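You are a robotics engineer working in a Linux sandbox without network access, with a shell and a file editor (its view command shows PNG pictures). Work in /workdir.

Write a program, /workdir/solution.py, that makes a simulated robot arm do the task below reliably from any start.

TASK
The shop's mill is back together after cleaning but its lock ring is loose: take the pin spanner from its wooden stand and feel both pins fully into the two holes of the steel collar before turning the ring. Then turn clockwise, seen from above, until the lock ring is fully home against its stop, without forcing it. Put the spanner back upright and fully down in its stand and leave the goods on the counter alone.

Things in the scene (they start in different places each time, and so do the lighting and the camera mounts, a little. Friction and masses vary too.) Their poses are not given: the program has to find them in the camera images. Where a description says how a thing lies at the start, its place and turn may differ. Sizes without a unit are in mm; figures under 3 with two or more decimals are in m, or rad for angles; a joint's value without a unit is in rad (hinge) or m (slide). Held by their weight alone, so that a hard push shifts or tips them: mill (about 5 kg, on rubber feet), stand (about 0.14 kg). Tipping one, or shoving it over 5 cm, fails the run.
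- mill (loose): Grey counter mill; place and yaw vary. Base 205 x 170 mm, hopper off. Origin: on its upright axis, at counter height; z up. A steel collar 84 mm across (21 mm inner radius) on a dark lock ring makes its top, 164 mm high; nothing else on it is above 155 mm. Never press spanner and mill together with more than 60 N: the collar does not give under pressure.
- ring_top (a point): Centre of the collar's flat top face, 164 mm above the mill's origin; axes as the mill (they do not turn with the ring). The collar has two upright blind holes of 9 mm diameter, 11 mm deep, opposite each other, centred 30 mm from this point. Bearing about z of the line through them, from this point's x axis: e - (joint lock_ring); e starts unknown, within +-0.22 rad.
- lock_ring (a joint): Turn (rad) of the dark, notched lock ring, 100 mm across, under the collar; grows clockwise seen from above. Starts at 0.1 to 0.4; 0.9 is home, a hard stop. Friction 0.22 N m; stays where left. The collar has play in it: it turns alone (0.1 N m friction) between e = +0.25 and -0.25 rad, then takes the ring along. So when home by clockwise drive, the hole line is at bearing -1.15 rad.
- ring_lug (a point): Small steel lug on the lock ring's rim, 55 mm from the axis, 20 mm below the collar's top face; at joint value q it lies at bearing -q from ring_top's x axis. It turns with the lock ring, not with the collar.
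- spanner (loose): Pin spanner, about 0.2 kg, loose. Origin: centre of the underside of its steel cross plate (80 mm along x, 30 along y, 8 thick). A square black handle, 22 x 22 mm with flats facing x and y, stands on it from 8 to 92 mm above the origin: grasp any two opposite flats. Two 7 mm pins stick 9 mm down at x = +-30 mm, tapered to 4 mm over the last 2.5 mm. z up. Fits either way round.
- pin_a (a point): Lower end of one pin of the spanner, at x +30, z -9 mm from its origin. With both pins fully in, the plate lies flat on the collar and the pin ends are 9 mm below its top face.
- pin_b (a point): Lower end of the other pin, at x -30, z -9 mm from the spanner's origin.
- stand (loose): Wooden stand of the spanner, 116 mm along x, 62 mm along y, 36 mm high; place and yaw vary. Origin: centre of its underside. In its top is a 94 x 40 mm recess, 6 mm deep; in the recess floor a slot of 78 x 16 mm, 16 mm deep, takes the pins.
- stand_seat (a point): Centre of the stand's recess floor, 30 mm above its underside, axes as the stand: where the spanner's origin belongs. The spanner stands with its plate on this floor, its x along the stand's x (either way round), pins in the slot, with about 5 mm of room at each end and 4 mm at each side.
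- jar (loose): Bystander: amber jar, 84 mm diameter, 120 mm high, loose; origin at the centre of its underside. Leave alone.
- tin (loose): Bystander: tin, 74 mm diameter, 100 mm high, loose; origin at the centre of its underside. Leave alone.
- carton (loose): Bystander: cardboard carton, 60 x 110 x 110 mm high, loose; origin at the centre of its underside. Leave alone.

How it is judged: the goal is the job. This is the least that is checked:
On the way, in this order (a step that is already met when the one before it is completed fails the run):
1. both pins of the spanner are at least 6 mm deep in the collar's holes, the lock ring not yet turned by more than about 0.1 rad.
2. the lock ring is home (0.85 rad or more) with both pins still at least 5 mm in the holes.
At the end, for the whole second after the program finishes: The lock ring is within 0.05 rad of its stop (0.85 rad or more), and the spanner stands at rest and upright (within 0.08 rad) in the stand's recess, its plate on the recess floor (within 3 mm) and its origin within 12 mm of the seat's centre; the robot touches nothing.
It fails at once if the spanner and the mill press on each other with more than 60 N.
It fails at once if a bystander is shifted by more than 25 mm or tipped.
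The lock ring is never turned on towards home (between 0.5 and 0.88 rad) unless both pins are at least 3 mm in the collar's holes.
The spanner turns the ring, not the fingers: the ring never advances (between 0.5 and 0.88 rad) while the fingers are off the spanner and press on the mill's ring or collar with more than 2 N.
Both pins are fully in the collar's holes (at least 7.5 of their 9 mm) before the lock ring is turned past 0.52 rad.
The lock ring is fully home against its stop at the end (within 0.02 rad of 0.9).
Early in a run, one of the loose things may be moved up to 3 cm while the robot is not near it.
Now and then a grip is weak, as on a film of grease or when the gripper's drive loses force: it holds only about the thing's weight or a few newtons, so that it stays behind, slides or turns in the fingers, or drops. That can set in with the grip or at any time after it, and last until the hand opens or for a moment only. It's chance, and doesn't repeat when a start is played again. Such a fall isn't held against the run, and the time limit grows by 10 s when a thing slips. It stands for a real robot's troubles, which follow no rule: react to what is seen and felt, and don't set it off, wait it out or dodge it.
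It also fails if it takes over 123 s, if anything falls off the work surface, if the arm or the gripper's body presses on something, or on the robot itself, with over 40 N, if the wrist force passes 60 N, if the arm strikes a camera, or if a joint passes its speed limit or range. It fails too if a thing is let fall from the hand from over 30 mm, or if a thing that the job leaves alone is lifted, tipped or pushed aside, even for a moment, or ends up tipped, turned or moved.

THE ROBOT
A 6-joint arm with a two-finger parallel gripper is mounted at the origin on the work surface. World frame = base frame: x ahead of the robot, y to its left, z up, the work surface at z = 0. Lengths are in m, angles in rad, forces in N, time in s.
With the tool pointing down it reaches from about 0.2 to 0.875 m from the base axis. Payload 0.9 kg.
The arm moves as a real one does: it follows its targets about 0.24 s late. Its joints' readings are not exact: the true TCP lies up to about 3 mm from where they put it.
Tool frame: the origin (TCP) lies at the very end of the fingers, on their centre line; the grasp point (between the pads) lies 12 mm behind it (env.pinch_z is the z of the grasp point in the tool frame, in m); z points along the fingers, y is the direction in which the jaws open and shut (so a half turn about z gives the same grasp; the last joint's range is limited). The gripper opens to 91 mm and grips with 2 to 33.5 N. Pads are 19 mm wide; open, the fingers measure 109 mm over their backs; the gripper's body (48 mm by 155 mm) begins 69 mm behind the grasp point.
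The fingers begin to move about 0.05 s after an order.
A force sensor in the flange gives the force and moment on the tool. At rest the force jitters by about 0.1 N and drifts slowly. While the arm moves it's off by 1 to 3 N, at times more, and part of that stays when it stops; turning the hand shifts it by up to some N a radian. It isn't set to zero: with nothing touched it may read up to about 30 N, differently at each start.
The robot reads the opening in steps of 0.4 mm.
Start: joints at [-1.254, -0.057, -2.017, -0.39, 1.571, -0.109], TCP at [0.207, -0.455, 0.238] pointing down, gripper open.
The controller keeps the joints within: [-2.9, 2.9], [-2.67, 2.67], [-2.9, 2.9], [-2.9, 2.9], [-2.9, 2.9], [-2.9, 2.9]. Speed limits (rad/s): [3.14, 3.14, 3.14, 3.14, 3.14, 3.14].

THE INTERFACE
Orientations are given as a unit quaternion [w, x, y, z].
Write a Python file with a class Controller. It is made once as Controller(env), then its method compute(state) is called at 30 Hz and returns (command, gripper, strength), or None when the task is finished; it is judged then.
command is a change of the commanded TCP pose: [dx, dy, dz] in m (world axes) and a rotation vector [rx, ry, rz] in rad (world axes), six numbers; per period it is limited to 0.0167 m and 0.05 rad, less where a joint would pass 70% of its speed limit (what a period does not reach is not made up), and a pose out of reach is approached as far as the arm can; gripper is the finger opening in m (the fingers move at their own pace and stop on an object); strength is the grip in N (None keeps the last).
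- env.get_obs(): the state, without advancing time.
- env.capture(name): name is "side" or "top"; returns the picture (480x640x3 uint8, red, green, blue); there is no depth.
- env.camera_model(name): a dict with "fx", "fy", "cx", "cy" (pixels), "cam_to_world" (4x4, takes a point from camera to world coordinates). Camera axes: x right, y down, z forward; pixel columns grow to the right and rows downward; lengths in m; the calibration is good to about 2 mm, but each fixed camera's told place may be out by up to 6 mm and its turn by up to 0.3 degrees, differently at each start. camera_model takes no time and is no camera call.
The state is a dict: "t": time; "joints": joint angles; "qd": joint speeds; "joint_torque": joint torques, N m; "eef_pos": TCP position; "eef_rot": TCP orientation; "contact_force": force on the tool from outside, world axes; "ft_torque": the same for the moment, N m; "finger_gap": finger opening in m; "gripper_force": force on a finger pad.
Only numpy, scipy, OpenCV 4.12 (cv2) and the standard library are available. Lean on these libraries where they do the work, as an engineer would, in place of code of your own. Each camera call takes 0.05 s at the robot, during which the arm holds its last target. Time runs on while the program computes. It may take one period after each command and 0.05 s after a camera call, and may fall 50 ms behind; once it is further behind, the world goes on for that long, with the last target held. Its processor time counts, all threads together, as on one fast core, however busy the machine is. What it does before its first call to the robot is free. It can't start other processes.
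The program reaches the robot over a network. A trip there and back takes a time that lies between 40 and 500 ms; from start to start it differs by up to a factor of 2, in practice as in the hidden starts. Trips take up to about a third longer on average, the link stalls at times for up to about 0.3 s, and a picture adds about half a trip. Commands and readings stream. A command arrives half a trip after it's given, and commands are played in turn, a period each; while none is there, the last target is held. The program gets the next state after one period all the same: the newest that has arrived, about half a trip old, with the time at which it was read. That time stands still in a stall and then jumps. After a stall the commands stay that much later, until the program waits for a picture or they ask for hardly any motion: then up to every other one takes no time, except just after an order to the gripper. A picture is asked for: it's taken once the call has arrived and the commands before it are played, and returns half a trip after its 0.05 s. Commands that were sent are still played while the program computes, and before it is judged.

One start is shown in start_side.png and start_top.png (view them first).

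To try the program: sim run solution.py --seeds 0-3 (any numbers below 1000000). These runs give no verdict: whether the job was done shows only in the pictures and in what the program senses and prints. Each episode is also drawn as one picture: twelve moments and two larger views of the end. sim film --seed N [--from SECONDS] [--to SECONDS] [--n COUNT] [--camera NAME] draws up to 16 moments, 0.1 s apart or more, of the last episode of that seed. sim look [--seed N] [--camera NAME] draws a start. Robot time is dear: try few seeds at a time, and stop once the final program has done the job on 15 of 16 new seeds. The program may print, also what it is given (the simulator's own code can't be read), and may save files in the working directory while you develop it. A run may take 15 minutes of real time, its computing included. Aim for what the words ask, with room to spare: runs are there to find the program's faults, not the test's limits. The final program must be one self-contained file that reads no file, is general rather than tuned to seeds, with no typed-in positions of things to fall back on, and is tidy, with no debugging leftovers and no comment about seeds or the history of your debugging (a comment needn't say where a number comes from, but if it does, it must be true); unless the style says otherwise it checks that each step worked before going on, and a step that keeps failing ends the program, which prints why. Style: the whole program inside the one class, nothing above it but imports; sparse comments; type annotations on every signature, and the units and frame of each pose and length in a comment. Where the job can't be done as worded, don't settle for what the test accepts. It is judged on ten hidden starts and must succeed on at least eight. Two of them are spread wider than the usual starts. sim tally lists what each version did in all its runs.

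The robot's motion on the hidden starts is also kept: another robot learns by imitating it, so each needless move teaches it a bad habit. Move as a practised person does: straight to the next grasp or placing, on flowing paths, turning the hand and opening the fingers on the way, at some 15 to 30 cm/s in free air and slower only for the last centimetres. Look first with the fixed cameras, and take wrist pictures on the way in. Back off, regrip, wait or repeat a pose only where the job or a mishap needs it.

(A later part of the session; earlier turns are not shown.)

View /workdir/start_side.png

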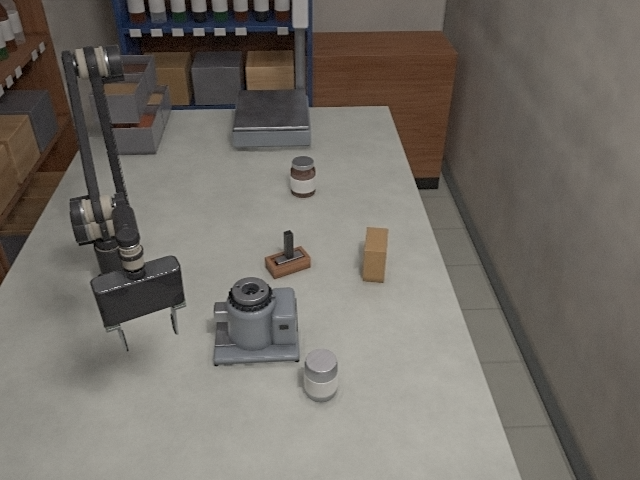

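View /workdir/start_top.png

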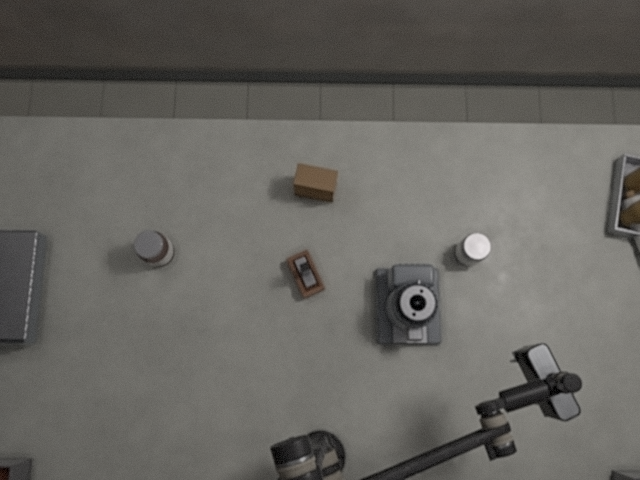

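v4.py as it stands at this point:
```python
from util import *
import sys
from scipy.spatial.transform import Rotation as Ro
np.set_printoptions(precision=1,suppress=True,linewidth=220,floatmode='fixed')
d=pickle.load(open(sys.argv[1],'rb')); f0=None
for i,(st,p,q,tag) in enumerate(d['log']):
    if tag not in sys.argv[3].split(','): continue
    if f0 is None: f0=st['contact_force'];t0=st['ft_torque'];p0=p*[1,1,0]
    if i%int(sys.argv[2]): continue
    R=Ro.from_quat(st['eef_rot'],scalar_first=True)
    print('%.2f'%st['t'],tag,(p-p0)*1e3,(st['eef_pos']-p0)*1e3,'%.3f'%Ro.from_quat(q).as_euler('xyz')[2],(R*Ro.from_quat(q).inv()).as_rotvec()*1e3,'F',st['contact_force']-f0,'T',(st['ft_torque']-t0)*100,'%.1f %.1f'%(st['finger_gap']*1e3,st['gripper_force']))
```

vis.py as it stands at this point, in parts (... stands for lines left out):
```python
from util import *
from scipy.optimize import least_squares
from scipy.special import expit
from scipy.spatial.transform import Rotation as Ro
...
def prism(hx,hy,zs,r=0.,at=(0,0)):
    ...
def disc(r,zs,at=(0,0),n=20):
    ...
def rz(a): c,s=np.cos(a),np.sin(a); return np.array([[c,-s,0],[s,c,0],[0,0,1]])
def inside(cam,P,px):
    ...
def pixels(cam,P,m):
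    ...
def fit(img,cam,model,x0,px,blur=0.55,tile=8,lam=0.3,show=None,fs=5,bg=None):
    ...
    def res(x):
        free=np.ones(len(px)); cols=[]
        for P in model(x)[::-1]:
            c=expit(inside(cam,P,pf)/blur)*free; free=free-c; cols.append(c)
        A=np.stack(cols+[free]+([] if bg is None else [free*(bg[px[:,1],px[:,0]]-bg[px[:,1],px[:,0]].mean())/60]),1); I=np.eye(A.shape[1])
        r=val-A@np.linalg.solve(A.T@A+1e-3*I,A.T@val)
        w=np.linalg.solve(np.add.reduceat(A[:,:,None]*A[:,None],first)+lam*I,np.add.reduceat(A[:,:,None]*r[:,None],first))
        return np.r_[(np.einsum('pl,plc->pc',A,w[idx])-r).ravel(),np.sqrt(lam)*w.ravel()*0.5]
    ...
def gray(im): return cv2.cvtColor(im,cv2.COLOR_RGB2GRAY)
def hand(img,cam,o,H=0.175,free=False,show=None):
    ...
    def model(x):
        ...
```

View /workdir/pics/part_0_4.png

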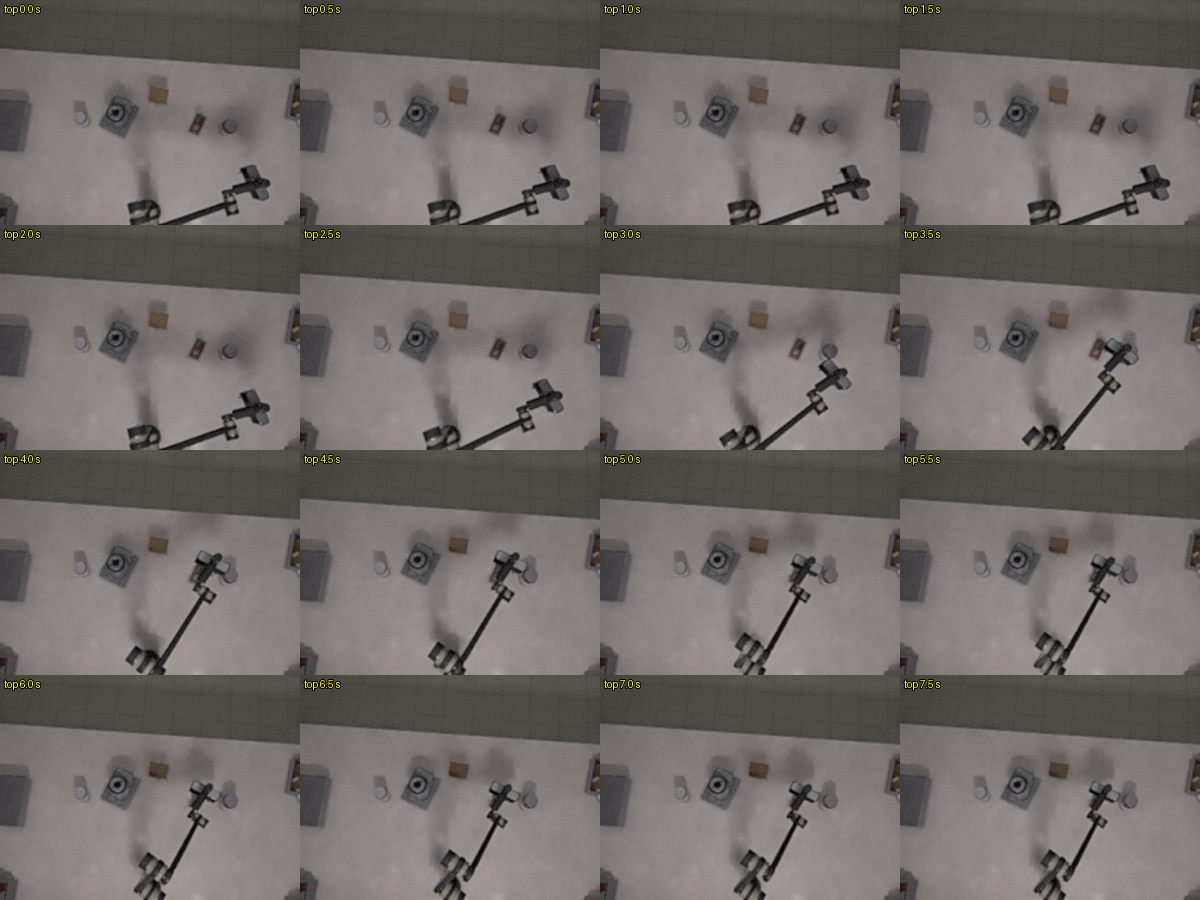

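```bash
cd /workdir; cat > solution.py <<'E'
from typing import Any, Callable, Generator, Optional, Sequence

import cv2
import numpy as np
from scipy.interpolate import BSpline
from scipy.ndimage import map_coordinates
from scipy.optimize import least_squares
from scipy.spatial.transform import Rotation
from scipy.special import expit


class Controller:
    Steps = Generator[np.ndarray, None, Any]
    Solids = list[np.ndarray]

    class Failed(Exception):
        pass

    class Lost(Exception):
        pass

    RATE = 30
    COLLAR_Z = 0.164
    SEAT_Z = 0.030
    PIN = 0.009
    HOME = -1.15
    GRASP = 0.042
    HAND_TOP = 0.167
    CLEAR = 0.054
    OPEN = 0.060
    STRENGTH = 33.5

    def __init__(self, env: Any) -> None:
        cv2.setNumThreads(1)
        self.env = env
        self.cams = {name: env.camera_model(name) for name in ("top", "side")}
        self.state = env.get_obs()
        self.pos, rot = self._hand(self.state)
        self.rot = self._yaw(rot.as_euler("xyz")[2])
        self.opening = self.state["finger_gap"]
        self.holding = False
        self.held = np.zeros(3)
        self.steps = self._job()

    def compute(self, state: dict) -> Optional[tuple]:
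        self.state = state
        try:
            return next(self.steps), self.opening, self.STRENGTH
        except self.Failed as why:
            print(f"Stopped: {why}")
        except StopIteration:
            print("Done")
        return None

    def note(self, *a): pass

    # ---- The job

    def _job(self) -> Steps:
        top = self._picture("top")
        self.shift = self._see_hand(top)
        self.stand, spanner = self._find_stand(top)
        self.backdrop = self._picture("side")
        yield from self._take(spanner)
        yield from self._insert()
        yield from self._turn()
        yield from self._put_back()

    def _take(self, spanner: np.ndarray) -> Steps:
        self.note('take')
        yaw = spanner[2]
        self.opening = self.OPEN
        yield from self._fly(np.r_[spanner[:2] - self.shift, self.SEAT_Z + 0.11], self._yaw(yaw), self.pos[2])
        side = self._picture("side")
        top = self._picture("top")
        self.pos = self._hand(self.state)[0]
        self.shift = self._see_hand(top)
        self.note('grasp')
        yield from self._fly(np.r_[spanner[:2] - self.shift, self.SEAT_Z + self.GRASP], self._yaw(yaw), speed=0.15)
        yield from self._wait(6)
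        self.opening = 0.0
        yield from self._wait(12)
        top = self._picture("top")
        self.collar, self.home = self._find_mill(top)
        self.seat = np.r_[self.stand[:2] - self.shift, self.SEAT_Z]
        for _ in range(45):
            if self.state["gripper_force"] > 0.8 * self.STRENGTH:
                break
            yield from self._wait(1)
        self.held = np.array([0.0, self.GRASP, 0.0])
        self.holding = True

    def _insert(self) -> Steps:
        self.note('carry')
        yaw = self.collar[2]
        over = np.r_[self.collar[:2] - self.shift, self.COLLAR_Z + self.CLEAR]
        yield from self._carry(over, yaw, over[2] + 0.015)
        yield from self._wait(8)
        self.shift = self._see_hand(self._picture("top"))
        self._picture("side")
        aim = self.collar[:2] - self.shift
        self.note('insert', aim)
        yield from self._carry(np.r_[aim, self.COLLAR_Z + self.PIN + 0.004], yaw, speed=0.12)
        self.spot = np.r_[aim, self.COLLAR_Z + self.PIN + 0.004]
        self.yaw = yaw
        depth = yield from self._press(self.COLLAR_Z - 0.002)
        self.note('pressed', depth)
        if depth > self.COLLAR_Z + 0.0015:
            raise self.Failed("missed")

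    def _press(self, floor: float) -> Steps:
        loads = []
        for _ in range(14):
            self.spot[2] -= 0.002 / 14
            yield from self._hold()
        rest = self.state["contact_force"][2]
        while self.spot[2] > floor and self.state["contact_force"][2] - rest < 6.0:
            self.spot[2] -= 0.008 / self.RATE
            yield from self._hold()
        for _ in range(22):
            yield from self._hold(give=1.0)
        return self._spanner()[0][2]

    def _turn(self) -> Steps:
        self.note('turn', self.home)
        self.spot[2] = self._spanner()[0][2] - 0.0007
        torques = []
        speed = 0.0
        while True:
            left = self.yaw - self.home
            speed = min(speed + 0.05, 0.6, 0.05 + 3.0 * max(left, 0.0))
            self.yaw -= speed / self.RATE
            yield from self._hold(give=1.5)
            torques.append(self.state["ft_torque"][2])
            if left < 0.1 and np.mean(torques[-2:]) - np.median(torques[-20:-4]) > 0.1:
                break
            if left < -0.2:
                raise self.Failed("no stop")
        self.note('stop')
        stop = self._spanner()[1]
        for self.yaw in np.linspace(self.yaw, stop + 0.03, 6):
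            yield from self._hold()

    def _put_back(self) -> Steps:
        self.note('back')
        yaw = self.stand[2]
        yield from self._carry(self.seat + (0, 0, self.CLEAR + 0.006), yaw, self.COLLAR_Z + self.CLEAR)
        self._picture("side")
        self.spot, self.yaw = self.seat + (0, 0, 0.012), yaw
        yield from self._carry(self.spot, yaw, speed=0.08)
        self.note('place')
        z = yield from self._press(self.SEAT_Z - 0.001)
        self.note('placed', z)
        self.holding = False
        self.opening = self.OPEN
        yield from self._wait(10)
        yield from self._fly(self.pos + (0, 0, 0.09), self.rot, speed=0.2)
        self._picture("side")

    # ---- Motion

    @staticmethod
    def _yaw(angle: float) -> Rotation:
        return Rotation.from_rotvec([0.0, 0.0, angle])

    @staticmethod
    def _hand(state: dict) -> tuple[np.ndarray, Rotation]:
        tool = Rotation.from_quat(state["eef_rot"], scalar_first=True)
        return np.array(state["eef_pos"]), tool * Rotation.from_rotvec([np.pi, 0.0, 0.0])

    def _hand_for(self, origin: np.ndarray, yaw: float) -> tuple[np.ndarray, Rotation]:
        rot = self._yaw(yaw) * Rotation.from_rotvec([0.0, -self.held[2], 0.0])
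        return origin - rot.apply([self.held[0], 0.0, -self.held[1]]), rot

    def _spanner(self) -> tuple[np.ndarray, float]:
        pos, rot = self._hand(self.state)
        yaw = self.yaw + (rot * self.rot.inv()).as_rotvec()[2]
        return pos + rot.apply([self.held[0], 0.0, -self.held[1]]), yaw

    def _step(self, pos: np.ndarray, rot: Rotation) -> Steps:
        command = np.r_[pos - self.pos, (rot * self.rot.inv()).as_rotvec()]
        self.pos, self.rot = np.array(pos), rot
        yield command
        if self.holding and self.state["finger_gap"] < 0.012:
            raise self.Failed('lost')

    def _wait(self, periods: int) -> Steps:
        for _ in range(periods):
            yield from self._step(self.pos, self.rot)

    def _hold(self, give: float = 0.0) -> Steps:
        self.spot[:2] += (self._spanner()[0] - self.spot)[:2] * give / self.RATE
        yield from self._step(*self._hand_for(self.spot, self.yaw))

    def _fly(self, pos: np.ndarray, rot: Rotation, height: Optional[float] = None, speed: float = 0.28) -> Steps:
        start, rot0 = self.pos, self.rot
        across = np.linalg.norm((pos - start)[:2])
        if height is None or across < 0.002:
            path = np.linspace(start, pos, 200)
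            turned = np.linspace(0.0, 1.0, 200)
        else:
            a, b = np.r_[start[:2], max(height, start[2])], np.r_[pos[:2], max(height, pos[2])]
            rise, sink = min(a[2] - start[2], 0.1), min(b[2] - pos[2], 0.1)
            along = (b - a) * min(0.12 / across, 0.45)
            knots = np.r_[0, 0, np.linspace(0, 1, 7), 1, 1]
            points = [start, a - (0, 0, rise), a, a + along, b - along, b, b - (0, 0, sink), pos]
            path = BSpline(knots, np.array(points), 2)(np.linspace(0, 1, 200))
            turned = np.linalg.norm((path - start)[:, :2], axis=1) / across
        arc = np.r_[0.0, np.cumsum(np.linalg.norm(np.diff(path, axis=0), axis=1) + 1e-9)]
        turn = (rot * rot0.inv()).as_rotvec()
        time = max(arc[-1] / speed, np.linalg.norm(turn) * np.max(np.gradient(turned, arc)) * arc[-1] / 1.3)
        pace = np.convolve(np.ones(int(time * self.RATE) + 1), np.hanning(int(np.clip(time * 25, 10, 20)))[1:-1])
        for s in np.cumsum(pace) / pace.sum() * arc[-1]:
            point = np.array([np.interp(s, arc, axis) for axis in path.T])
            yield from self._step(point, Rotation.from_rotvec(turn * np.interp(s, arc, turned)) * rot0)

    def _carry(self, origin: np.ndarray, yaw: float, height: Optional[float] = None, speed: float = 0.28) -> Steps:
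        pos, rot = self._hand_for(origin, yaw)
        yield from self._fly(pos, rot, None if height is None else height + pos[2] - origin[2], speed)

    # ---- Shapes

    @staticmethod
    def _box(hx: float, hy: float, zs: Sequence[float], radius: float = 0.0, at: Sequence[float] = (0, 0)) -> np.ndarray:
        arc = np.linspace(0.0, np.pi / 2, 5 if radius > 0.005 else 3) if radius else [0.0]
        rim = [(at[0] + sx * (hx - radius + radius * np.cos(a)), at[1] + sy * (hy - radius + radius * np.sin(a)))
               for sx in (-1, 1) for sy in (-1, 1) for a in arc]
        return np.array([(x, y, z) for x, y in np.unique(np.round(rim, 6), axis=0) for z in zs])

    def _disc(self, radius: float, zs: Sequence[float], at: Sequence[float] = (0, 0)) -> np.ndarray:
        return self._box(radius, radius, zs, radius, at)

    def _collar_shape(self) -> Solids:
        z = self.COLLAR_Z
        return [self._disc(0.05, (z - 0.026, z - 0.012)), self._disc(0.0423, (z - 0.012, z)), self._disc(0.0423, (z,)),
                self._disc(0.0212, (z,)), self._disc(0.0045, (z,), (0.03, 0)), self._disc(0.0045, (z,), (-0.03, 0))]

    def _stand_shape(self) -> Solids:
        return [self._box(0.058, 0.031, (0.0, 0.036)), self._box(0.058, 0.031, (0.036,)), self._box(0.047, 0.02, (0.036,))]

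    def _spanner_shape(self) -> Solids:
        return [self._box(0.04, 0.015, (0.0, 0.008)), self._box(0.04, 0.015, (0.008,)),
                self._box(0.011, 0.011, (0.008, 0.092)), self._box(0.011, 0.011, (0.092,))]

    @staticmethod
    def _placed(solids: Solids, pos: Sequence[float], rot: Rotation) -> Solids:
        matrix = rot.as_matrix()
        return [points @ matrix.T + pos for points in solids]

    # ---- Vision

    def _picture(self, name: str) -> np.ndarray:
        image = self.env.capture(name).astype(np.float32)
        self.state = self.env.get_obs()
        return cv2.GaussianBlur(image, (0, 0), 0.6) if name == "side" else image

    def _project(self, name: str, points: np.ndarray) -> np.ndarray:
        cam = self.cams[name]
        pose = np.asarray(cam["cam_to_world"])
        local = (points - pose[:3, 3]) @ pose[:3, :3]
        return local[..., :2] / local[..., 2:] * (cam["fx"], cam["fy"]) + (cam["cx"], cam["cy"])

    def _plan_view(self, image: np.ndarray, centre: np.ndarray, half: int, step: float) -> np.ndarray:
        y, x = np.mgrid[-half:half + 1, -half:half + 1] * step
        uv = self._project("top", np.dstack([x, y, 0 * x]) + centre).astype(np.float32)
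        return cv2.remap(image, uv, None, cv2.INTER_LINEAR, borderMode=cv2.BORDER_REPLICATE)

    def _depth(self, name: str, solid: np.ndarray, pixels: np.ndarray) -> np.ndarray:
        uv = self._project(name, solid)
        hull = uv[cv2.convexHull(uv.astype(np.float32), returnPoints=False)[:, 0]]
        normals = (np.roll(hull, -1, axis=0) - hull)[:, ::-1] * (-1, 1)
        normals /= np.linalg.norm(normals, axis=1, keepdims=True) + 1e-9
        return (normals @ pixels.T - (normals * hull).sum(axis=1, keepdims=True)).min(axis=0)

    def _pixels(self, name: str, shown: Solids, margin: float, hidden: Sequence[np.ndarray] = ()) -> np.ndarray:
        uv = self._project(name, np.vstack(shown))
        low = np.clip(uv.min(axis=0) - margin, 0, (639, 479)).astype(int)
        high = np.clip(uv.max(axis=0) + margin + 1, 1, (640, 480)).astype(int)
        pixels = np.mgrid[low[0]:high[0], low[1]:high[1]].reshape(2, -1).T
        pixels = pixels[np.max([self._depth(name, solid, pixels) for solid in shown], axis=0) > -margin]
        for solid in hidden:
            pixels = pixels[self._depth(name, solid, pixels) < -1.5]
        return pixels

    def _cover(self, name: str, solids: Solids, pixels: np.ndarray) -> np.ndarray:
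        free, shares = np.ones(len(pixels)), []
        for solid in solids[::-1]:
            shares.append(free * expit(self._depth(name, solid, pixels) / (0.55 if name == "top" else 0.45)))
            free = free - shares[-1]
        return np.column_stack(shares + [free])

    def _fit(self, name: str, image: np.ndarray, model: Callable, guess: np.ndarray, pixels: np.ndarray,
             tile: int = 12) -> tuple[np.ndarray, float]:
        keys = (pixels // tile) @ (1, 1000)
        pixels = pixels[np.argsort(keys)]
        _, firsts, tiles = np.unique(np.sort(keys), return_index=True, return_inverse=True)
        seen = image[pixels[:, 1], pixels[:, 0]].reshape(len(pixels), -1).astype(float)
        spots = pixels.astype(float)

        def misfit(mm: np.ndarray) -> np.ndarray:
            cover = self._cover(name, model(guess + (mm - 100.0) / 1000), spots)
            eye = np.eye(cover.shape[1])
            rest = seen - cover @ np.linalg.solve(cover.T @ cover + 1e-3 * eye, cover.T @ seen)
            local = np.linalg.solve(np.add.reduceat(cover[:, :, None] * cover[:, None], firsts) + 0.3 * eye,
                                    np.add.reduceat(cover[:, :, None] * rest[:, None], firsts))
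            return np.r_[(rest - np.einsum("pl,plc->pc", cover, local[tiles])).ravel(), 0.27 * local.ravel()]

        fit = least_squares(misfit, np.full(len(guess), 100.0), loss="soft_l1", f_scale=5.0, diff_step=2e-4,
                            xtol=2e-4, ftol=2e-4, max_nfev=15)
        return guess + (fit.x - 100.0) / 1000, 1.0 - fit.fun[:seen.size].var() / seen.var(axis=0).mean()

    def _see_hand(self, top: np.ndarray) -> np.ndarray:
        pos, rot = self._hand(self.state)
        grey = top.mean(axis=2)
        lines = cv2.morphologyEx(np.log(cv2.GaussianBlur(grey, (0, 0), 0.6) + 10), cv2.MORPH_BLACKHAT, np.ones((5, 5)))
        plan = self._plan_view(np.minimum(lines, 0.25), pos + rot.apply([0, 0, self.HAND_TOP]), 110, 0.001)
        y, x = np.mgrid[-85:86, -85:86] * 0.001
        u, v, _ = np.moveaxis(np.abs(np.dstack([x, y, 0 * x]) @ rot.as_matrix()), 2, 0)
        out = np.hypot(np.maximum(u - 0.011, 0), np.maximum(v - 0.0635, 0)) - 0.011
        rim = (np.exp(-(out / 0.002) ** 2) - np.exp(-(out / 0.002 + 2.5) ** 2)) * (v > 0.035)
        guess = (np.array(cv2.minMaxLoc(cv2.matchTemplate(plan, rim.astype(np.float32), cv2.TM_CCORR))[3]) - 25) * 0.001
        body = [self._box(0.0236, 0.0767, (0.081, self.HAND_TOP), 0.0135), self._box(0.0206, 0.0737, (self.HAND_TOP,), 0.0105)]
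        wrist = [self._disc(0.026, (0.175, 0.285)), self._box(0.09, 0.024, (0.235, 0.265), at=(-0.09, 0))]

        def model(shift: np.ndarray) -> Controller.Solids:
            return self._placed(body, pos + np.r_[shift, 0], rot)

        face = model(guess)[1]
        pixels = self._pixels("top", [face], 3.5, self._placed(wrist, pos + np.r_[guess, 0], self._yaw(np.arctan2(pos[1], pos[0]))))
        shift, quality = self._fit("top", grey, model, guess, pixels[self._depth("top", face, pixels) < 3.5], tile=8)
        self.note('hand', shift, quality)
        return shift

    def _find_stand(self, top: np.ndarray) -> tuple[np.ndarray, np.ndarray]:
        centre = np.array([0.5, 0.0, 0.036])
        redness = cv2.GaussianBlur((top[..., 0] - top[..., 2]) / (top.sum(axis=2) + 20), (0, 0), 0.8)
        plan = self._plan_view(redness, centre, 190, 0.003)
        y, x = np.mgrid[-24:25, -24:25] * 0.003
        finds = []
        for yaw in np.arange(-1.5, 1.6, 0.13):
            u, v = np.abs(x * np.cos(yaw) + y * np.sin(yaw)), np.abs(y * np.cos(yaw) - x * np.sin(yaw))
            wood = (u < 0.058) & (v < 0.031) & ((u > 0.04) | (v > 0.015))
            _, score, _, at = cv2.minMaxLoc(cv2.matchTemplate(plan, wood.astype(np.float32), cv2.TM_CCOEFF_NORMED))
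            finds.append((score, *(centre[:2] + (np.array(at) - 166) * 0.003), yaw))
        score, x, y, yaw = max(finds)
        stand, spanner = self._stand_shape(), self._spanner_shape()

        def model(p: np.ndarray) -> Controller.Solids:
            return (self._placed(stand, (*p[:2], 0), self._yaw(p[2] / 0.05))
                    + self._placed(spanner, (*p[3:5], self.SEAT_Z), self._yaw(p[2] / 0.05)))

        guess = np.array([x, y, yaw * 0.05, x, y])
        p, quality = self._fit("top", top, model, guess, self._pixels("top", model(guess), 3.5))
        self.note('stand', p, score, quality)
        return np.r_[p[:2], p[2] / 0.05], np.r_[p[3:], p[2] / 0.05]

    def _find_mill(self, top: np.ndarray) -> tuple[np.ndarray, float]:
        grey = top.mean(axis=2)
        shade = np.log(cv2.GaussianBlur(grey, (0, 0), 0.7) + 10)
        centre = np.array([0.5, 0.0, self.COLLAR_Z])
        radius = np.hypot(*np.mgrid[-20:21, -20:21]) * 0.0025
        face = cv2.GaussianBlur(((radius > 0.021) & (radius < 0.042)).astype(np.float32), (0, 0), 0.8)
        scores = cv2.matchTemplate(self._plan_view(shade, centre, 220, 0.0025), face, cv2.TM_CCOEFF_NORMED,
                                   mask=(radius < 0.05).astype(np.float32))
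        _, score, _, at = cv2.minMaxLoc(np.where(np.abs(scores) <= 1, scores, 0))
        centre[:2] += (np.array(at) - 200) * 0.0025

        def sample(image: np.ndarray, points: np.ndarray) -> np.ndarray:
            return map_coordinates(image, np.moveaxis(self._project("top", points), -1, 0)[::-1], order=1)

        bearings = np.arange(-np.pi / 2 - 0.2, np.pi / 2 - 0.2, 0.03)
        holes = 0.03 * np.column_stack([np.cos(bearings), np.sin(bearings), 0 * bearings])
        bearing = bearings[np.argmin(sample(grey, centre + holes) + sample(grey, centre - holes))]
        shape = self._collar_shape()

        def model(p: np.ndarray) -> Controller.Solids:
            return self._placed(shape, (*p[:2], 0), self._yaw(p[2] / 0.03))

        guess = np.r_[centre[:2], bearing * 0.03]
        p, quality = self._fit("top", grey, model, guess, self._pixels("top", model(guess)[2:3], 2.5))
        along, out = np.meshgrid(np.linspace(-1, 1, 40), np.arange(-0.008, 0.0085, 0.001))
        edges = np.array([(0.09 * along, 0.087 + out), (0.09 * along, -0.087 - out), (-0.097 - out, 0.075 * along)])
        edges = edges[:, 0] + 1j * edges[:, 1]
        yaws = p[2] / 0.03 + np.arange(-0.2, 0.7, 0.005)
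        edges = edges * np.exp(1j * np.r_[yaws, yaws + np.pi])[:, None, None, None] + p[0] + 1j * p[1]
        values = sample(shade, np.stack([edges.real, edges.imag, np.full(edges.shape, 0.015)], axis=-1))
        contrast = np.clip(values[:, :, 3:] - values[:, :, :-3], -0.15, 0.15).mean(axis=3).max(axis=2).sum(axis=1)
        self.note('mill', p, score, quality, contrast.max())
        return np.r_[p[:2], p[2] / 0.03], yaws[np.argmax(contrast) % len(yaws)] + self.HOME
E
cat > dev.py <<'E'
import numpy as np, pickle, os
_ns={}; exec(open('/workdir/solution.py').read(),_ns)
class Env:
    def __init__(s,env,c): s.e=env; s.c=c
    def __getattr__(s,k): return getattr(s.e,k)
    def capture(s,n):
        im=s.e.capture(n); s.c.pics.append((s.c.tag,n,im,s.e.get_obs(),{k:np.copy(v) for k,v in vars(s.c).items() if isinstance(v,(np.ndarray,float)) and np.size(v)<10})); return im
class Controller(_ns['Controller']):
    def __init__(s,env):
        s.log=[];s.pics=[];s.tag='start';s.notes=[]
        super().__init__(Env(env,s))
    def note(s,t,*a):
        if t not in('hand','stand','mill'): s.tag=t
        s.notes.append((s.state['t'],t,a))
        with np.printoptions(precision=4,suppress=True): print('%.1f'%s.state['t'],t,*[np.round(x,4) if not isinstance(x,str) else x for x in a])
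    def compute(s,st):
        s.log.append((dict(st),s.pos.copy(),(s.rot*_ns['Rotation'].from_rotvec([np.pi,0,0])).as_quat(),s.tag))
        r=super().compute(st)
        if r is None:
            pickle.dump(dict(log=s.log,pics=s.pics,cam=s.cams,notes=s.notes),open('/workdir/data/r_%d.pkl'%os.getpid(),'wb')); print('pid',os.getpid())
        return r
E
sim run dev.py --seeds 4-7
```

```text
seed 4: ran (25.67 s, 1.3 s of it while the program computed)
  peaks (forces smoothed over 0.04 s; joint_speed as a share of its limit): {'wrist_N': 11.39, 'joint_speed': 0.31}
  printed:
    0.3 hand [-0.0067  0.0029] 0.9261
    0.3 stand [ 0.5114 -0.2491 -0.0204  0.5116 -0.2478] 0.8929 0.931
    1.5 take
    4.8 hand [-0.0073 -0.0001] 0.9373
    4.8 grasp
    6.6 mill [ 0.5365  0.2172 -0.0279] 0.868 0.9381 0.2905
    6.6 carry
    10.7 hand [-0.0042 -0.003 ] 0.9432
    11.1 insert [0.5407 0.2203]
    14.5 pressed 0.1646
    14.5 turn -1.5397
    15.6 stop
    15.8 back
    20.1 place
    22.7 placed 0.0302
    Done
    pid 11380
seed 5: ran (17.04 s, 0.67 s of it while the program computed)
  peaks (forces smoothed over 0.04 s; joint_speed as a share of its limit): {'wrist_N': 23.94, 'joint_speed': 0.28}
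  printed:
    0.5 hand [-0.0033  0.0024] 0.9538
    0.5 stand [ 0.3947  0.2059 -0.0276  0.3982  0.2058] 0.8524 0.9116
    1.3 take
    5.7 hand [-0.001  -0.0007] 0.9297
    5.7 grasp
    7.7 mill [ 0.3549 -0.2218 -0.0226] 0.8742 0.9254 0.3885
    7.7 carry
    11.7 hand [-0.002   0.0016] 0.8726
    12.3 insert [ 0.3569 -0.2234]
    15.4 pressed 0.1713
    Stopped: missed
    pid 11382
seed 6: ran (15.6 s, 0.82 s of it while the program computed)
  peaks (forces smoothed over 0.04 s; joint_speed as a share of its limit): {'wrist_N': 14.57, 'joint_speed': 0.28}
  printed:
    0.5 hand [-0.0011 -0.0035] 0.9112
    0.5 stand [ 0.4854 -0.1985 -0.0101  0.4805 -0.1993] 0.8804 0.9444
    1.3 take
    4.6 hand [-0.0007 -0.0027] 0.879
    4.6 grasp
    6.6 mill [ 0.5033  0.1778 -0.0192] 0.933 0.9447 0.3237
    6.6 carry
    10.4 hand [-0.0028 -0.002 ] 0.8708
    11.0 insert [0.5061 0.1798]
    14.0 pressed 0.1731
    Stopped: missed
    pid 11385
seed 7: ran (26.6 s, 0.79 s of it while the program computed)
  peaks (forces smoothed over 0.04 s; joint_speed as a share of its limit): {'wrist_N': 13.5, 'joint_speed': 0.28}
  printed:
    0.4 hand [ 0.0001 -0.0011] 0.9452
    0.4 stand [0.5447 0.1391 0.0189 0.5453 0.1378] 0.8794 0.8987
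    1.3 take
    5.8 hand [-0.0024 -0.0017] 0.9703
    5.8 grasp
    7.8 mill [ 0.4049 -0.0764 -0.0141] 0.8195 0.9335 0.3245
    7.8 carry
    11.1 hand [-0.001  -0.0004] 0.9565
    11.8 insert [ 0.4059 -0.076 ]
    15.2 pressed 0.1633
    15.2 turn -1.414
    16.9 stop
    17.1 back
    20.9 place
    23.5 placed 0.0337
    Done
    pid 11388
seed 4 drawn, picture: /workdir/pics/film_24_4.png
seed 5 drawn, picture: /workdir/pics/film_24_5.png
seed 6 drawn, picture: /workdir/pics/film_24_6.png
seed 7 drawn, picture: /workdir/pics/film_24_7.png
4 run
```

```bash
cd /workdir; python3 v4.py data/r_11380.pkl 4 insert,pressed,turn,stop; echo;python3 v4.py data/r_11382.pkl 6 insert;echo; python3 v4.py data/r_11385.pkl 8 insert; echo; python3 v4.py data/r_11388.pkl 5 grasp,insert,turn,stop,place
```

```text
11.18 insert [ -0.0   0.0 259.5] [ -0.0  -0.0 259.9] -0.930 [-0.0  0.0 -0.2] F [-0.1  0.1  0.1] T [ 0.3  0.2 -0.2] 21.8 33.5
11.30 insert [ -0.7   0.7 250.6] [ -0.0  -0.0 259.9] -0.930 [-0.0  0.0 -0.2] F [-0.4  0.1  0.1] T [-0.1  0.8  0.3] 21.8 33.5
11.43 insert [ -1.8   1.7 235.8] [ -0.0  -0.0 259.9] -0.930 [-0.0  0.0 -0.2] F [-0.2  0.1  0.2] T [-0.2  0.5  0.0] 21.8 33.5
11.57 insert [ -2.8   2.7 222.5] [  0.4   0.2 259.9] -0.930 [ 0.5 -1.6 -0.1] F [-0.5 -0.1 -0.5] T [-1.1  2.1 -0.5] 21.8 33.5
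11.70 insert [ -3.1   2.9 219.0] [  0.9   0.7 256.0] -0.930 [ 1.3 -4.4 -0.4] F [ 0.2  0.5 -0.1] T [-0.8 -0.5  0.3] 21.8 33.5
11.84 insert [ -3.1   2.9 218.4] [ -0.6   1.0 242.7] -0.930 [ 0.4 -1.4 -1.0] F [-0.3 -0.5  0.4] T [0.1 0.2 0.2] 21.8 33.5
11.97 insert [ -3.1   2.9 217.9] [ -2.0   1.6 229.5] -0.930 [-0.2  0.8 -1.2] F [1.6 0.2 0.0] T [ 0.4 -0.0 -0.1] 21.8 33.5
12.11 insert [ -3.1   2.9 217.3] [ -2.8   2.4 222.3] -0.930 [-0.3  1.0 -0.6] F [ 0.2 -0.1 -0.2] T [ 0.3 -0.3  0.3] 21.8 33.5
12.22 insert [ -3.1   2.9 216.5] [ -3.0   3.0 220.1] -0.930 [ 0.0 -0.0  0.1] F [ 0.0  0.2 -0.2] T [ 1.1  0.1 -0.7] 21.8 33.5
12.35 insert [ -3.1   2.9 215.4] [ -3.1   3.3 218.9] -0.930 [ 0.1 -0.5  0.6] F [0.5 0.3 0.6] T [0.4 0.3 0.2] 21.8 33.5
12.48 insert [ -3.1   2.9 214.3] [ -3.3   3.5 218.1] -0.930 [ 0.1 -0.4  0.9] F [-0.0  0.5  0.1] T [1.0 0.4 0.4] 21.8 33.5
12.63 insert [ -3.1   2.9 213.3] [ -3.3   3.5 217.2] -0.930 [ 0.1 -0.3  0.9] F [0.2 0.3 0.4] T [ 0.5 -0.3 -0.0] 21.8 33.5
12.78 insert [ -3.1   2.9 212.2] [ -3.3   3.5 216.2] -0.930 [ 0.0 -0.1  0.9] F [0.2 0.3 0.3] T [ 0.1 -0.3  0.0] 21.8 33.5
12.90 insert [ -3.1   2.9 211.1] [ -3.3   3.5 215.2] -0.930 [ 0.0 -0.1  0.9] F [0.1 0.2 0.5] T [0.2 0.1 0.1] 21.8 33.5
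13.03 insert [ -3.1   2.9 210.1] [ -3.2   3.5 214.3] -0.930 [ 0.3 -0.5  0.8] F [0.2 0.7 0.8] T [ 6.5 -2.8 -0.7] 21.8 33.5
13.17 insert [ -3.1   2.9 209.0] [ -3.0   3.5 213.6] -0.930 [ 0.8 -1.3  0.5] F [0.3 1.0 1.0] T [18.4 -7.4 -2.4] 21.8 33.5
13.31 insert [ -3.1   2.9 207.9] [ -2.9   3.7 212.5] -0.930 [ 1.8 -1.3  0.3] F [1.0 2.4 1.1] T [ 39.9 -26.2  -5.4] 21.8 33.5
13.44 insert [ -3.1   2.9 206.9] [ -2.9   3.8 211.4] -0.930 [ 2.0 -1.3  0.3] F [1.8 2.6 1.2] T [ 51.5 -34.9  -7.5] 21.8 33.5
13.56 insert [ -3.1   2.9 205.8] [ -2.9   3.8 210.5] -0.930 [ 2.1 -1.2  0.3] F [1.9 2.7 0.7] T [ 58.7 -41.5  -8.2] 21.8 33.5
13.71 insert [ -3.1   2.9 204.7] [ -2.9   3.8 209.3] -0.930 [ 2.2 -1.0  0.1] F [2.0 3.5 1.1] T [ 68.7 -47.2  -9.9] 21.8 33.5
13.83 insert [ -3.1   3.0 203.9] [ -3.0   3.7 208.2] -0.930 [ 2.2 -0.8  0.1] F [2.5 3.6 1.1] T [ 77.2 -52.5  -9.7] 21.8 33.5
13.95 insert [ -3.1   3.1 203.9] [ -3.0   3.7 207.2] -0.930 [ 2.1 -0.8  0.1] F [2.5 4.0 1.1] T [ 86.1 -55.9  -8.9] 21.8 33.5
14.11 insert [ -3.1   3.2 203.9] [ -2.9   3.7 206.7] -0.930 [ 2.0 -1.9  0.2] F [0.8 3.5 4.1] T [ 78.7 -10.8  -6.1] 21.8 33.5
14.22 insert [ -3.0   3.2 203.9] [ -2.6   3.6 206.6] -0.930 [ 1.8 -3.4  0.4] F [-0.6  2.8  6.6] T [69.8 13.5 -4.1] 21.8 33.5
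14.38 insert [ -2.9   3.3 203.9] [ -2.3   3.5 206.6] -0.930 [ 1.8 -4.5  0.3] F [-1.5  2.6  8.7] T [62.8 37.2 -3.4] 21.8 33.5
14.49 insert [ -2.8   3.3 203.9] [ -2.2   3.5 206.6] -0.930 [ 1.8 -4.7  0.3] F [-2.0  2.4  8.9] T [60.7 41.9 -2.6] 21.8 33.5
14.64 turn [ -2.7   3.4 205.9] [ -2.2   3.5 206.6] -0.940 [ 1.7 -4.9 10.3] F [-1.7  2.6  9.1] T [59.2 44.8 -2.8] 21.8 33.5
14.78 turn [ -2.5   3.4 205.9] [ -2.1   3.5 206.6] -0.976 [ 1.6 -5.0 47.0] F [-1.8  2.1  9.8] T [58.7 47.1 -2.9] 21.8 33.5
14.89 turn [ -2.4   3.5 205.9] [ -2.1   3.6 206.6] -1.040 [  1.5  -5.0 110.3] F [-1.9  2.2  9.7] T [57.9 48.4 -2.0] 21.8 33.5
15.02 turn [ -2.3   3.5 205.9] [ -2.2   3.5 206.6] -1.120 [  1.2  -4.5 189.0] F [-0.7  2.4  8.4] T [66.6 19.4  2.6] 21.8 33.5
15.18 turn [ -2.3   3.5 205.9] [ -2.2   3.6 206.6] -1.200 [  1.0  -3.6 241.4] F [1.2 3.5 5.9] T [ 87.0 -23.4  11.3] 21.8 33.5
15.31 turn [ -2.2   3.5 205.9] [ -2.1   3.9 206.6] -1.280 [  1.9  -3.3 273.6] F [3.6 5.4 4.6] T [127.1 -68.8  22.2] 21.8 33.5
15.43 turn [ -2.2   3.6 205.9] [ -1.9   4.0 206.6] -1.360 [  2.1  -3.3 291.4] F [1.8 5.4 5.8] T [123.4 -52.5  26.1] 21.8 33.5
15.57 turn [ -2.1   3.7 205.9] [ -1.8   4.1 206.6] -1.427 [  2.3  -3.3 278.8] F [1.8 5.7 5.4] T [126.2 -57.7  26.3] 21.8 33.5
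15.71 stop [ -2.0   3.8 205.9] [ -1.7   4.1 206.6] -1.393 [  2.5  -3.2 165.8] F [2.0 5.3 5.2] T [129.0 -65.8  27.2] 21.8 33.5
15.82 stop [ -2.0   3.8 205.9] [ -1.6   4.1 206.6] -1.158 [   3.0   -2.9 -129.8] F [1.6 6.7 4.7] T [130.9 -69.0  27.5] 21.8 33.5

12.37 insert [  0.0  -0.0 259.5] [  0.0  -0.1 259.9] -0.753 [-0.0  0.0 -0.1] F [ 0.2 -0.2  0.4] T [-0.3  0.2 -0.3] 21.8 33.5
12.59 insert [  0.4  -0.9 243.2] [  0.0  -0.1 259.9] -0.753 [-0.0  0.0 -0.2] F [ 0.2 -0.2  0.2] T [ 0.1 -0.1  0.0] 21.8 33.5
12.75 insert [  0.9  -2.1 222.5] [  0.0  -0.1 259.9] -0.753 [-0.0  0.0 -0.2] F [ 0.0 -0.1  0.3] T [ 0.3 -0.3 -0.3] 21.8 33.5
12.97 insert [  1.0  -2.3 218.7] [  0.3  -0.4 257.0] -0.753 [-0.7 -0.9  0.0] F [-0.3 -0.5  0.4] T [-0.2 -2.2 -1.8] 21.8 33.5
13.18 insert [  1.0  -2.3 217.9] [  0.8  -1.0 240.2] -0.753 [0.3 0.0 0.7] F [ 0.0 -0.6 -0.6] T [-0.9 -2.4 -1.5] 21.8 33.5
13.37 insert [  1.0  -2.3 217.0] [  1.0  -1.5 225.1] -0.753 [1.9 0.5 0.2] F [ 0.4  0.0 -0.1] T [-2.6 -2.0 -1.3] 21.8 33.5
13.57 insert [  1.0  -2.3 215.4] [  1.5  -2.2 220.0] -0.753 [ 1.2 -2.0 -0.6] F [ 0.2 -0.7  0.5] T [-7.3 -6.5 -0.8] 21.8 33.5
13.78 insert [  1.0  -2.3 213.8] [  1.6  -2.3 218.5] -0.753 [ 1.5 -2.8 -0.9] F [ 1.1 -0.8  0.6] T [ -9.5 -21.6  -3.3] 21.8 33.5
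13.97 insert [  1.0  -2.3 212.2] [  1.6  -2.2 217.4] -0.753 [ 0.2 -1.9  0.3] F [ 1.5 -1.0  1.1] T [-14.9 -28.9  -3.8] 21.8 33.5
14.18 insert [  1.0  -2.3 210.6] [  1.6  -2.1 215.9] -0.753 [-0.3 -1.4  0.8] F [ 1.6 -0.8  0.8] T [-21.1 -38.5  -4.4] 21.8 33.5
14.38 insert [  1.0  -2.3 209.0] [  1.6  -2.1 214.3] -0.753 [-0.4 -1.2  0.8] F [ 2.4 -1.5  0.6] T [-24.6 -49.5  -5.2] 21.8 33.5
14.55 insert [  1.0  -2.3 207.4] [  1.7  -2.4 213.6] -0.753 [-1.1 -2.2  1.0] F [0.0 0.5 5.1] T [  9.5 -10.3  -0.2] 21.8 33.5
14.76 insert [  1.2  -2.4 206.9] [  2.2  -3.2 213.4] -0.753 [-3.8 -4.7  2.3] F [-1.3  1.4 10.1] T [32.7 22.4 -0.5] 21.8 33.5
14.97 insert [  1.5  -2.6 206.9] [  2.8  -3.6 213.3] -0.753 [-5.7 -7.3 -0.3] F [-3.6  4.0 14.9] T [88.8 75.9 -5.3] 21.8 33.5
15.15 insert [  1.8  -2.8 206.9] [  3.1  -3.8 213.3] -0.753 [-7.2 -9.4 -0.5] F [-5.8  6.0 18.0] T [133.2 124.0  -6.7] 21.8 33.5
15.38 insert [  2.1  -3.1 206.9] [  3.1  -3.8 213.3] -0.753 [ -8.2 -10.6  -0.5] F [-6.6  6.2 18.1] T [145.3 139.4  -6.6] 21.8 33.5

11.19 insert [  0.5  -0.2 250.6] [  0.0  -0.0 260.1] -0.641 [ 0.1 -0.3 -0.1] F [-0.2 -0.2 -0.3] T [ 0.3 -0.1 -0.3] 22.2 33.1
11.46 insert [  1.9  -0.6 222.5] [  0.0  -0.0 260.0] -0.641 [ 0.1 -0.4 -0.1] F [-0.0 -0.0  0.1] T [0.2 0.4 0.1] 22.2 33.1
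11.72 insert [  2.1  -0.7 218.4] [  0.6   0.1 248.4] -0.641 [ 0.1 -0.4 -0.1] F [1.4 0.6 0.1] T [ 1.0 -1.1 -1.1] 22.2 33.1
11.97 insert [  2.1  -0.7 217.3] [  1.2  -0.2 226.2] -0.641 [-0.4  1.6  0.6] F [-0.0 -0.6 -0.5] T [ 0.9 -1.5 -1.1] 22.2 33.1
12.22 insert [  2.1  -0.7 215.4] [  2.0  -0.6 219.4] -0.641 [-0.0 -0.1  0.0] F [ 0.3  0.2 -0.3] T [ 0.8 -1.3 -0.3] 22.2 33.1
12.47 insert [  2.1  -0.7 213.3] [  2.1  -0.7 217.7] -0.641 [ 0.1 -0.3 -0.2] F [ 0.5  0.2 -0.0] T [ 0.3 -0.1 -0.5] 22.2 33.1
12.79 insert [  2.1  -0.7 211.1] [  2.1  -0.8 216.2] -0.641 [ 0.0 -0.2 -0.2] F [ 0.2 -0.2 -0.1] T [ 0.6 -2.2 -0.1] 22.2 33.1
13.06 insert [  2.1  -0.7 209.0] [  2.7  -0.6 215.5] -0.641 [ 0.7 -2.9 -0.3] F [ 0.2 -0.1  2.2] T [-1.9  8.3 -0.8] 22.2 33.1
13.29 insert [  2.2  -0.7 207.4] [  3.5  -0.4 215.3] -0.641 [ 1.2 -6.5 -1.7] F [-0.7 -0.4  7.5] T [-7.2 27.3 -0.2] 22.2 33.1
13.58 insert [  2.7  -0.6 207.4] [  4.8  -0.2 215.2] -0.641 [  2.2 -11.6  -1.9] F [-1.6 -0.3 11.2] T [-10.4  41.8  -0.2] 22.2 33.1
13.84 insert [  3.5  -0.4 207.4] [  5.8   0.0 215.1] -0.641 [  3.1 -15.9  -1.9] F [-1.8 -0.7 14.1] T [-13.4  52.5  -0.0] 22.2 33.1

5.85 grasp [  0.0   0.0 142.9] [ -0.0  -0.1 142.9] 0.377 [ 0.1 -0.1 -0.1] F [0.0 0.0 0.0] T [0.0 0.0 0.0] 60.0 0.0
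6.05 grasp [  0.3   0.3 133.0] [ -0.0  -0.1 142.9] 0.377 [ 0.0 -0.0 -0.2] F [ 0.3  0.3 -0.4] T [-0.2 -0.3 -0.3] 60.0 0.0
6.20 grasp [  1.0   0.9 109.9] [ -0.0  -0.1 142.9] 0.377 [ 0.0  0.0 -0.2] F [ 0.3  0.0 -0.2] T [ 0.1 -0.4 -0.2] 60.0 0.0
6.38 grasp [ 1.7  1.6 86.3] [  0.1  -0.1 142.5] 0.377 [ 0.1 -0.5 -0.2] F [-0.1  0.1 -0.2] T [0.6 0.1 0.1] 60.0 0.0
6.51 grasp [ 2.1  2.0 72.5] [  0.5   0.0 137.7] 0.377 [ 0.2 -1.0 -0.4] F [-0.4 -0.1  0.2] T [-0.6 -0.2  0.1] 60.0 0.0
6.64 grasp [ 2.1  2.0 72.0] [  0.9   0.2 125.8] 0.377 [ 0.5 -0.5 -0.8] F [ 1.7 -0.3  1.2] T [-0.3 -0.6 -0.8] 60.0 0.0
6.84 grasp [ 2.1  2.0 72.0] [  1.5   0.5 100.0] 0.377 [ 0.0  0.8 -1.4] F [ 0.3 -0.9 -0.6] T [-0.3 -0.5 -0.1] 60.0 0.0
7.03 grasp [ 2.1  2.0 72.0] [ 1.6  0.9 79.4] 0.377 [-0.1  2.1 -1.6] F [-0.9  0.6 -0.3] T [-0.4 -0.1 -0.1] 60.0 0.0
7.17 grasp [ 2.1  2.0 72.0] [ 2.1  1.1 74.1] 0.377 [ 0.1  0.7 -1.7] F [0.2 0.1 0.1] T [-0.3  0.2 -0.4] 60.0 0.0
11.81 insert [-138.2 -212.1  259.9] [-138.2 -212.2  259.9] -0.469 [ 0.2 -0.1 -0.3] F [ 2.1  0.1 -2.8] T [-1.5 -5.3 -4.4] 21.8 33.5
11.93 insert [-138.5 -212.4  250.6] [-138.2 -212.2  259.9] -0.469 [ 0.2 -0.1 -0.3] F [ 2.5  0.2 -2.9] T [-0.8 -5.1 -4.3] 21.8 33.5
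12.13 insert [-139.2 -213.0  232.0] [-138.2 -212.2  259.9] -0.469 [ 0.1 -0.0 -0.3] F [ 2.0  0.0 -2.7] T [-1.0 -5.4 -4.2] 21.8 33.5
12.30 insert [-139.6 -213.4  219.5] [-138.2 -212.2  259.9] -0.469 [ 0.0 -0.1 -0.3] F [ 2.2  0.1 -2.7] T [-0.7 -5.2 -4.1] 21.8 33.5
12.47 insert [-139.6 -213.4  218.6] [-138.1 -212.2  257.3] -0.469 [-0.6 -2.9 -0.2] F [ 1.2 -0.6 -1.9] T [-1.2 -4.5 -4.7] 21.8 33.5
12.63 insert [-139.6 -213.4  217.9] [-138.5 -212.2  244.9] -0.469 [-0.2 -1.6  0.8] F [ 2.2  0.9 -3.3] T [-1.5 -4.4 -4.3] 21.8 33.5
12.77 insert [-139.6 -213.4  217.1] [-139.1 -212.2  231.6] -0.469 [ 1.7 -0.1  0.9] F [ 1.4  0.3 -3.1] T [-1.1 -4.2 -4.3] 21.8 33.5
12.97 insert [-139.6 -213.4  215.9] [-139.6 -213.1  221.0] -0.469 [0.8 0.3 0.2] F [ 1.4  0.5 -2.7] T [-1.2 -4.2 -4.3] 21.8 33.5
13.15 insert [-139.6 -213.4  214.6] [-139.6 -213.7  218.8] -0.469 [-1.3  0.1 -0.1] F [ 1.4  0.2 -2.6] T [-0.9 -4.7 -4.2] 21.8 33.5
13.28 insert [-139.6 -213.4  213.3] [-139.6 -213.7  217.9] -0.469 [-1.0 -0.1 -0.2] F [ 2.0 -0.1 -2.6] T [-0.9 -4.6 -4.1] 21.8 33.5
13.44 insert [-139.6 -213.4  211.9] [-139.6 -213.5  217.0] -0.469 [ 0.0 -0.3 -0.2] F [ 1.8 -0.3 -2.6] T [-1.7 -4.8 -5.0] 21.8 33.5
13.64 insert [-139.6 -213.4  210.6] [-139.6 -213.3  215.5] -0.469 [ 0.6 -0.3 -0.2] F [ 1.6 -0.1 -2.9] T [-0.9 -4.1 -5.2] 21.8 33.5
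13.78 insert [-139.6 -213.4  209.3] [-139.6 -213.1  214.3] -0.469 [ 1.5 -0.5 -0.2] F [ 1.6 -0.3 -2.8] T [ 0.1 -2.1 -4.8] 21.8 33.5
13.97 insert [-139.6 -213.4  207.9] [-139.5 -212.7  212.9] -0.469 [ 2.0 -0.7  0.7] F [ 1.8 -0.2 -3.1] T [-0.1  0.6 -5.0] 21.8 33.5
14.14 insert [-139.6 -213.4  206.6] [-139.5 -212.8  211.4] -0.469 [ 1.5 -0.4  0.5] F [ 1.6  0.4 -2.6] T [ 7.5 -3.6 -5.5] 21.8 33.5
14.29 insert [-139.6 -213.4  205.3] [-139.6 -213.0  210.3] -0.469 [ 1.1 -0.4  0.3] F [ 1.6  0.2 -2.5] T [11.6 -4.6 -6.2] 21.8 33.5
14.44 insert [-139.6 -213.4  203.9] [-139.5 -213.1  209.1] -0.469 [ 1.0 -0.5  0.1] F [ 1.8  0.4 -2.9] T [16.6 -7.2 -7.5] 21.8 33.5
14.63 insert [-139.6 -213.4  203.9] [-139.5 -213.2  207.6] -0.469 [ 0.8 -0.5  0.1] F [ 1.7  0.7 -2.9] T [22.4 -9.2 -8.1] 21.8 33.5
14.80 insert [-139.6 -213.3  203.9] [-139.0 -213.3  207.3] -0.469 [ 0.2 -3.0  0.1] F [0.3 2.1 1.3] T [ 41.9  15.7 -10.6] 21.8 33.5
14.98 insert [-139.4 -213.3  203.9] [-138.5 -213.5  206.5] -0.469 [-0.6 -4.7  0.0] F [1.7 1.3 2.5] T [ 36.7  -5.0 -11.1] 21.8 33.5
15.14 insert [-139.2 -213.4  203.9] [-138.4 -213.6  205.8] -0.469 [-0.7 -4.4  0.1] F [2.9 1.7 2.4] T [ 34.9 -25.7  -9.6] 21.8 33.5
15.31 turn [-139.1 -213.4  204.6] [-138.9 -213.4  204.8] -0.479 [-0.1 -2.5 10.1] F [3.3 1.6 2.8] T [ 37.4 -30.9 -10.0] 21.8 33.5
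15.47 turn [-139.0 -213.4  204.6] [-139.1 -213.3  204.2] -0.529 [ 0.2 -1.3 60.1] F [3.1 1.9 2.5] T [ 42.1 -31.0  -9.9] 21.8 33.5
15.65 turn [-139.1 -213.4  204.6] [-139.2 -213.3  204.0] -0.619 [  0.4  -0.8 150.1] F [2.8 2.1 3.0] T [ 46.4 -28.7  -9.2] 21.8 33.5
15.80 turn [-139.1 -213.4  204.6] [-139.4 -213.4  203.8] -0.719 [  0.0   0.4 243.5] F [2.9 1.9 2.5] T [ 42.2 -26.5  -7.1] 21.8 33.5
15.96 turn [-139.2 -213.4  204.6] [-139.7 -213.7  203.6] -0.819 [ -0.8   2.1 317.7] F [2.0 0.5 3.0] T [ 29.3 -20.2   3.9] 21.8 33.5
16.12 turn [-139.3 -213.5  204.6] [-139.7 -213.5  203.6] -0.919 [  0.1   1.7 352.6] F [2.8 2.4 2.8] T [ 43.8 -27.4   5.7] 21.8 33.5
16.31 turn [-139.4 -213.5  204.6] [-139.7 -213.4  203.6] -1.019 [  0.5   1.6 353.4] F [3.0 1.8 2.5] T [ 45.7 -30.2   6.0] 21.8 33.5
16.47 turn [-139.5 -213.4  204.6] [-139.7 -213.3  203.6] -1.119 [  0.7   1.5 362.5] F [3.3 1.3 3.3] T [ 47.2 -34.1   6.2] 21.8 33.5
16.64 turn [-139.5 -213.3  204.6] [-139.6 -213.0  203.6] -1.219 [  1.9   0.8 361.9] F [5.2 2.7 1.7] T [ 53.3 -61.5  19.7] 21.8 33.5
16.79 turn [-139.5 -213.3  204.6] [-139.6 -213.0  203.6] -1.305 [  1.9   0.8 358.6] F [5.4 1.6 1.2] T [ 51.5 -62.9  20.0] 21.8 33.5
16.90 stop [-139.6 -213.2  204.6] [-139.6 -213.0  203.6] -1.180 [  1.8   1.0 168.7] F [4.7 1.2 1.4] T [ 49.5 -62.8  19.7] 21.8 33.5
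21.06 place [ 1.6  3.4 83.3] [  1.4   3.8 101.0] 0.377 [   0.0    0.4 -122.0] F [ 1.0 -0.6 -3.0] T [-1.3 -0.7 -1.1] 21.8 33.4
21.23 place [ 1.6  3.4 82.6] [ 1.4  3.5 90.5] 0.377 [  -0.1    0.8 -122.5] F [ 0.6  0.4 -2.8] T [-0.9 -0.9 -1.5] 21.8 33.4
21.38 place [ 1.6  3.4 81.7] [ 1.5  3.3 85.7] 0.377 [  -0.1    0.3 -122.8] F [ 0.5  0.2 -2.9] T [-0.1 -1.3 -1.4] 21.8 33.4
21.55 place [ 1.6  3.4 80.4] [ 1.7  3.3 84.0] 0.377 [   0.0   -0.3 -122.9] F [ 0.4  0.2 -2.9] T [-0.4 -0.7 -1.1] 21.8 33.4
21.73 place [ 1.6  3.4 79.1] [ 1.6  3.3 82.9] 0.377 [   0.0   -0.3 -122.9] F [ 0.4 -0.0 -3.1] T [-0.2 -0.6 -1.1] 21.8 33.4
21.88 place [ 1.6  3.4 77.7] [ 1.6  3.3 82.1] 0.377 [   0.0   -0.2 -122.9] F [ 0.8 -0.0 -2.7] T [-0.7 -1.7 -1.8] 21.8 33.4
22.07 place [ 1.6  3.4 76.4] [ 1.6  3.3 80.8] 0.377 [   0.0   -0.1 -122.9] F [ 0.5 -0.4 -2.8] T [-0.9 -1.6 -1.5] 21.8 33.4
22.19 place [ 1.6  3.4 75.1] [ 1.5  3.5 79.9] 0.377 [   0.2    0.0 -122.6] F [ 0.4  0.1 -2.8] T [-1.2 -1.0 -1.4] 21.8 33.4
22.38 place [ 1.6  3.4 73.7] [ 1.5  3.6 78.4] 0.377 [   0.1    0.0 -122.4] F [ 0.1 -0.2 -2.7] T [-0.7 -0.7 -2.2] 21.8 33.4
22.54 place [ 1.6  3.4 72.4] [ 1.5  3.5 77.1] 0.377 [   0.1    0.0 -122.6] F [ 0.4 -0.2 -2.6] T [ 0.6 -0.8 -1.2] 21.8 33.4
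22.68 place [ 1.6  3.4 71.1] [ 1.9  3.7 76.8] 0.377 [  -1.2   -2.0 -121.8] F [-0.3  0.1  0.7] T [-5.9 28.5 -0.9] 21.8 33.4
22.90 place [ 1.7  3.4 70.8] [ 2.9  3.8 76.5] 0.377 [   0.2   -5.0 -122.2] F [-2.0  0.1  6.7] T [-15.6  88.9  -1.5] 21.8 33.4
23.03 place [ 1.9  3.5 70.8] [ 3.4  4.0 76.3] 0.377 [   1.3   -6.5 -124.3] F [-1.8 -0.4  7.2] T [-14.9  85.4  -1.5] 21.8 33.5
23.19 place [ 2.3  3.6 70.8] [ 4.0  4.2 75.9] 0.377 [   2.4   -8.6 -124.9] F [-1.8  0.3  8.5] T [-11.3  85.2  -1.4] 21.8 33.5
23.39 place [ 2.6  3.7 70.8] [ 4.6  4.3 75.7] 0.377 [   3.0  -10.8 -123.5] F [-3.8 -0.3 11.6] T [-16.1 115.1  -0.6] 21.8 33.5
```

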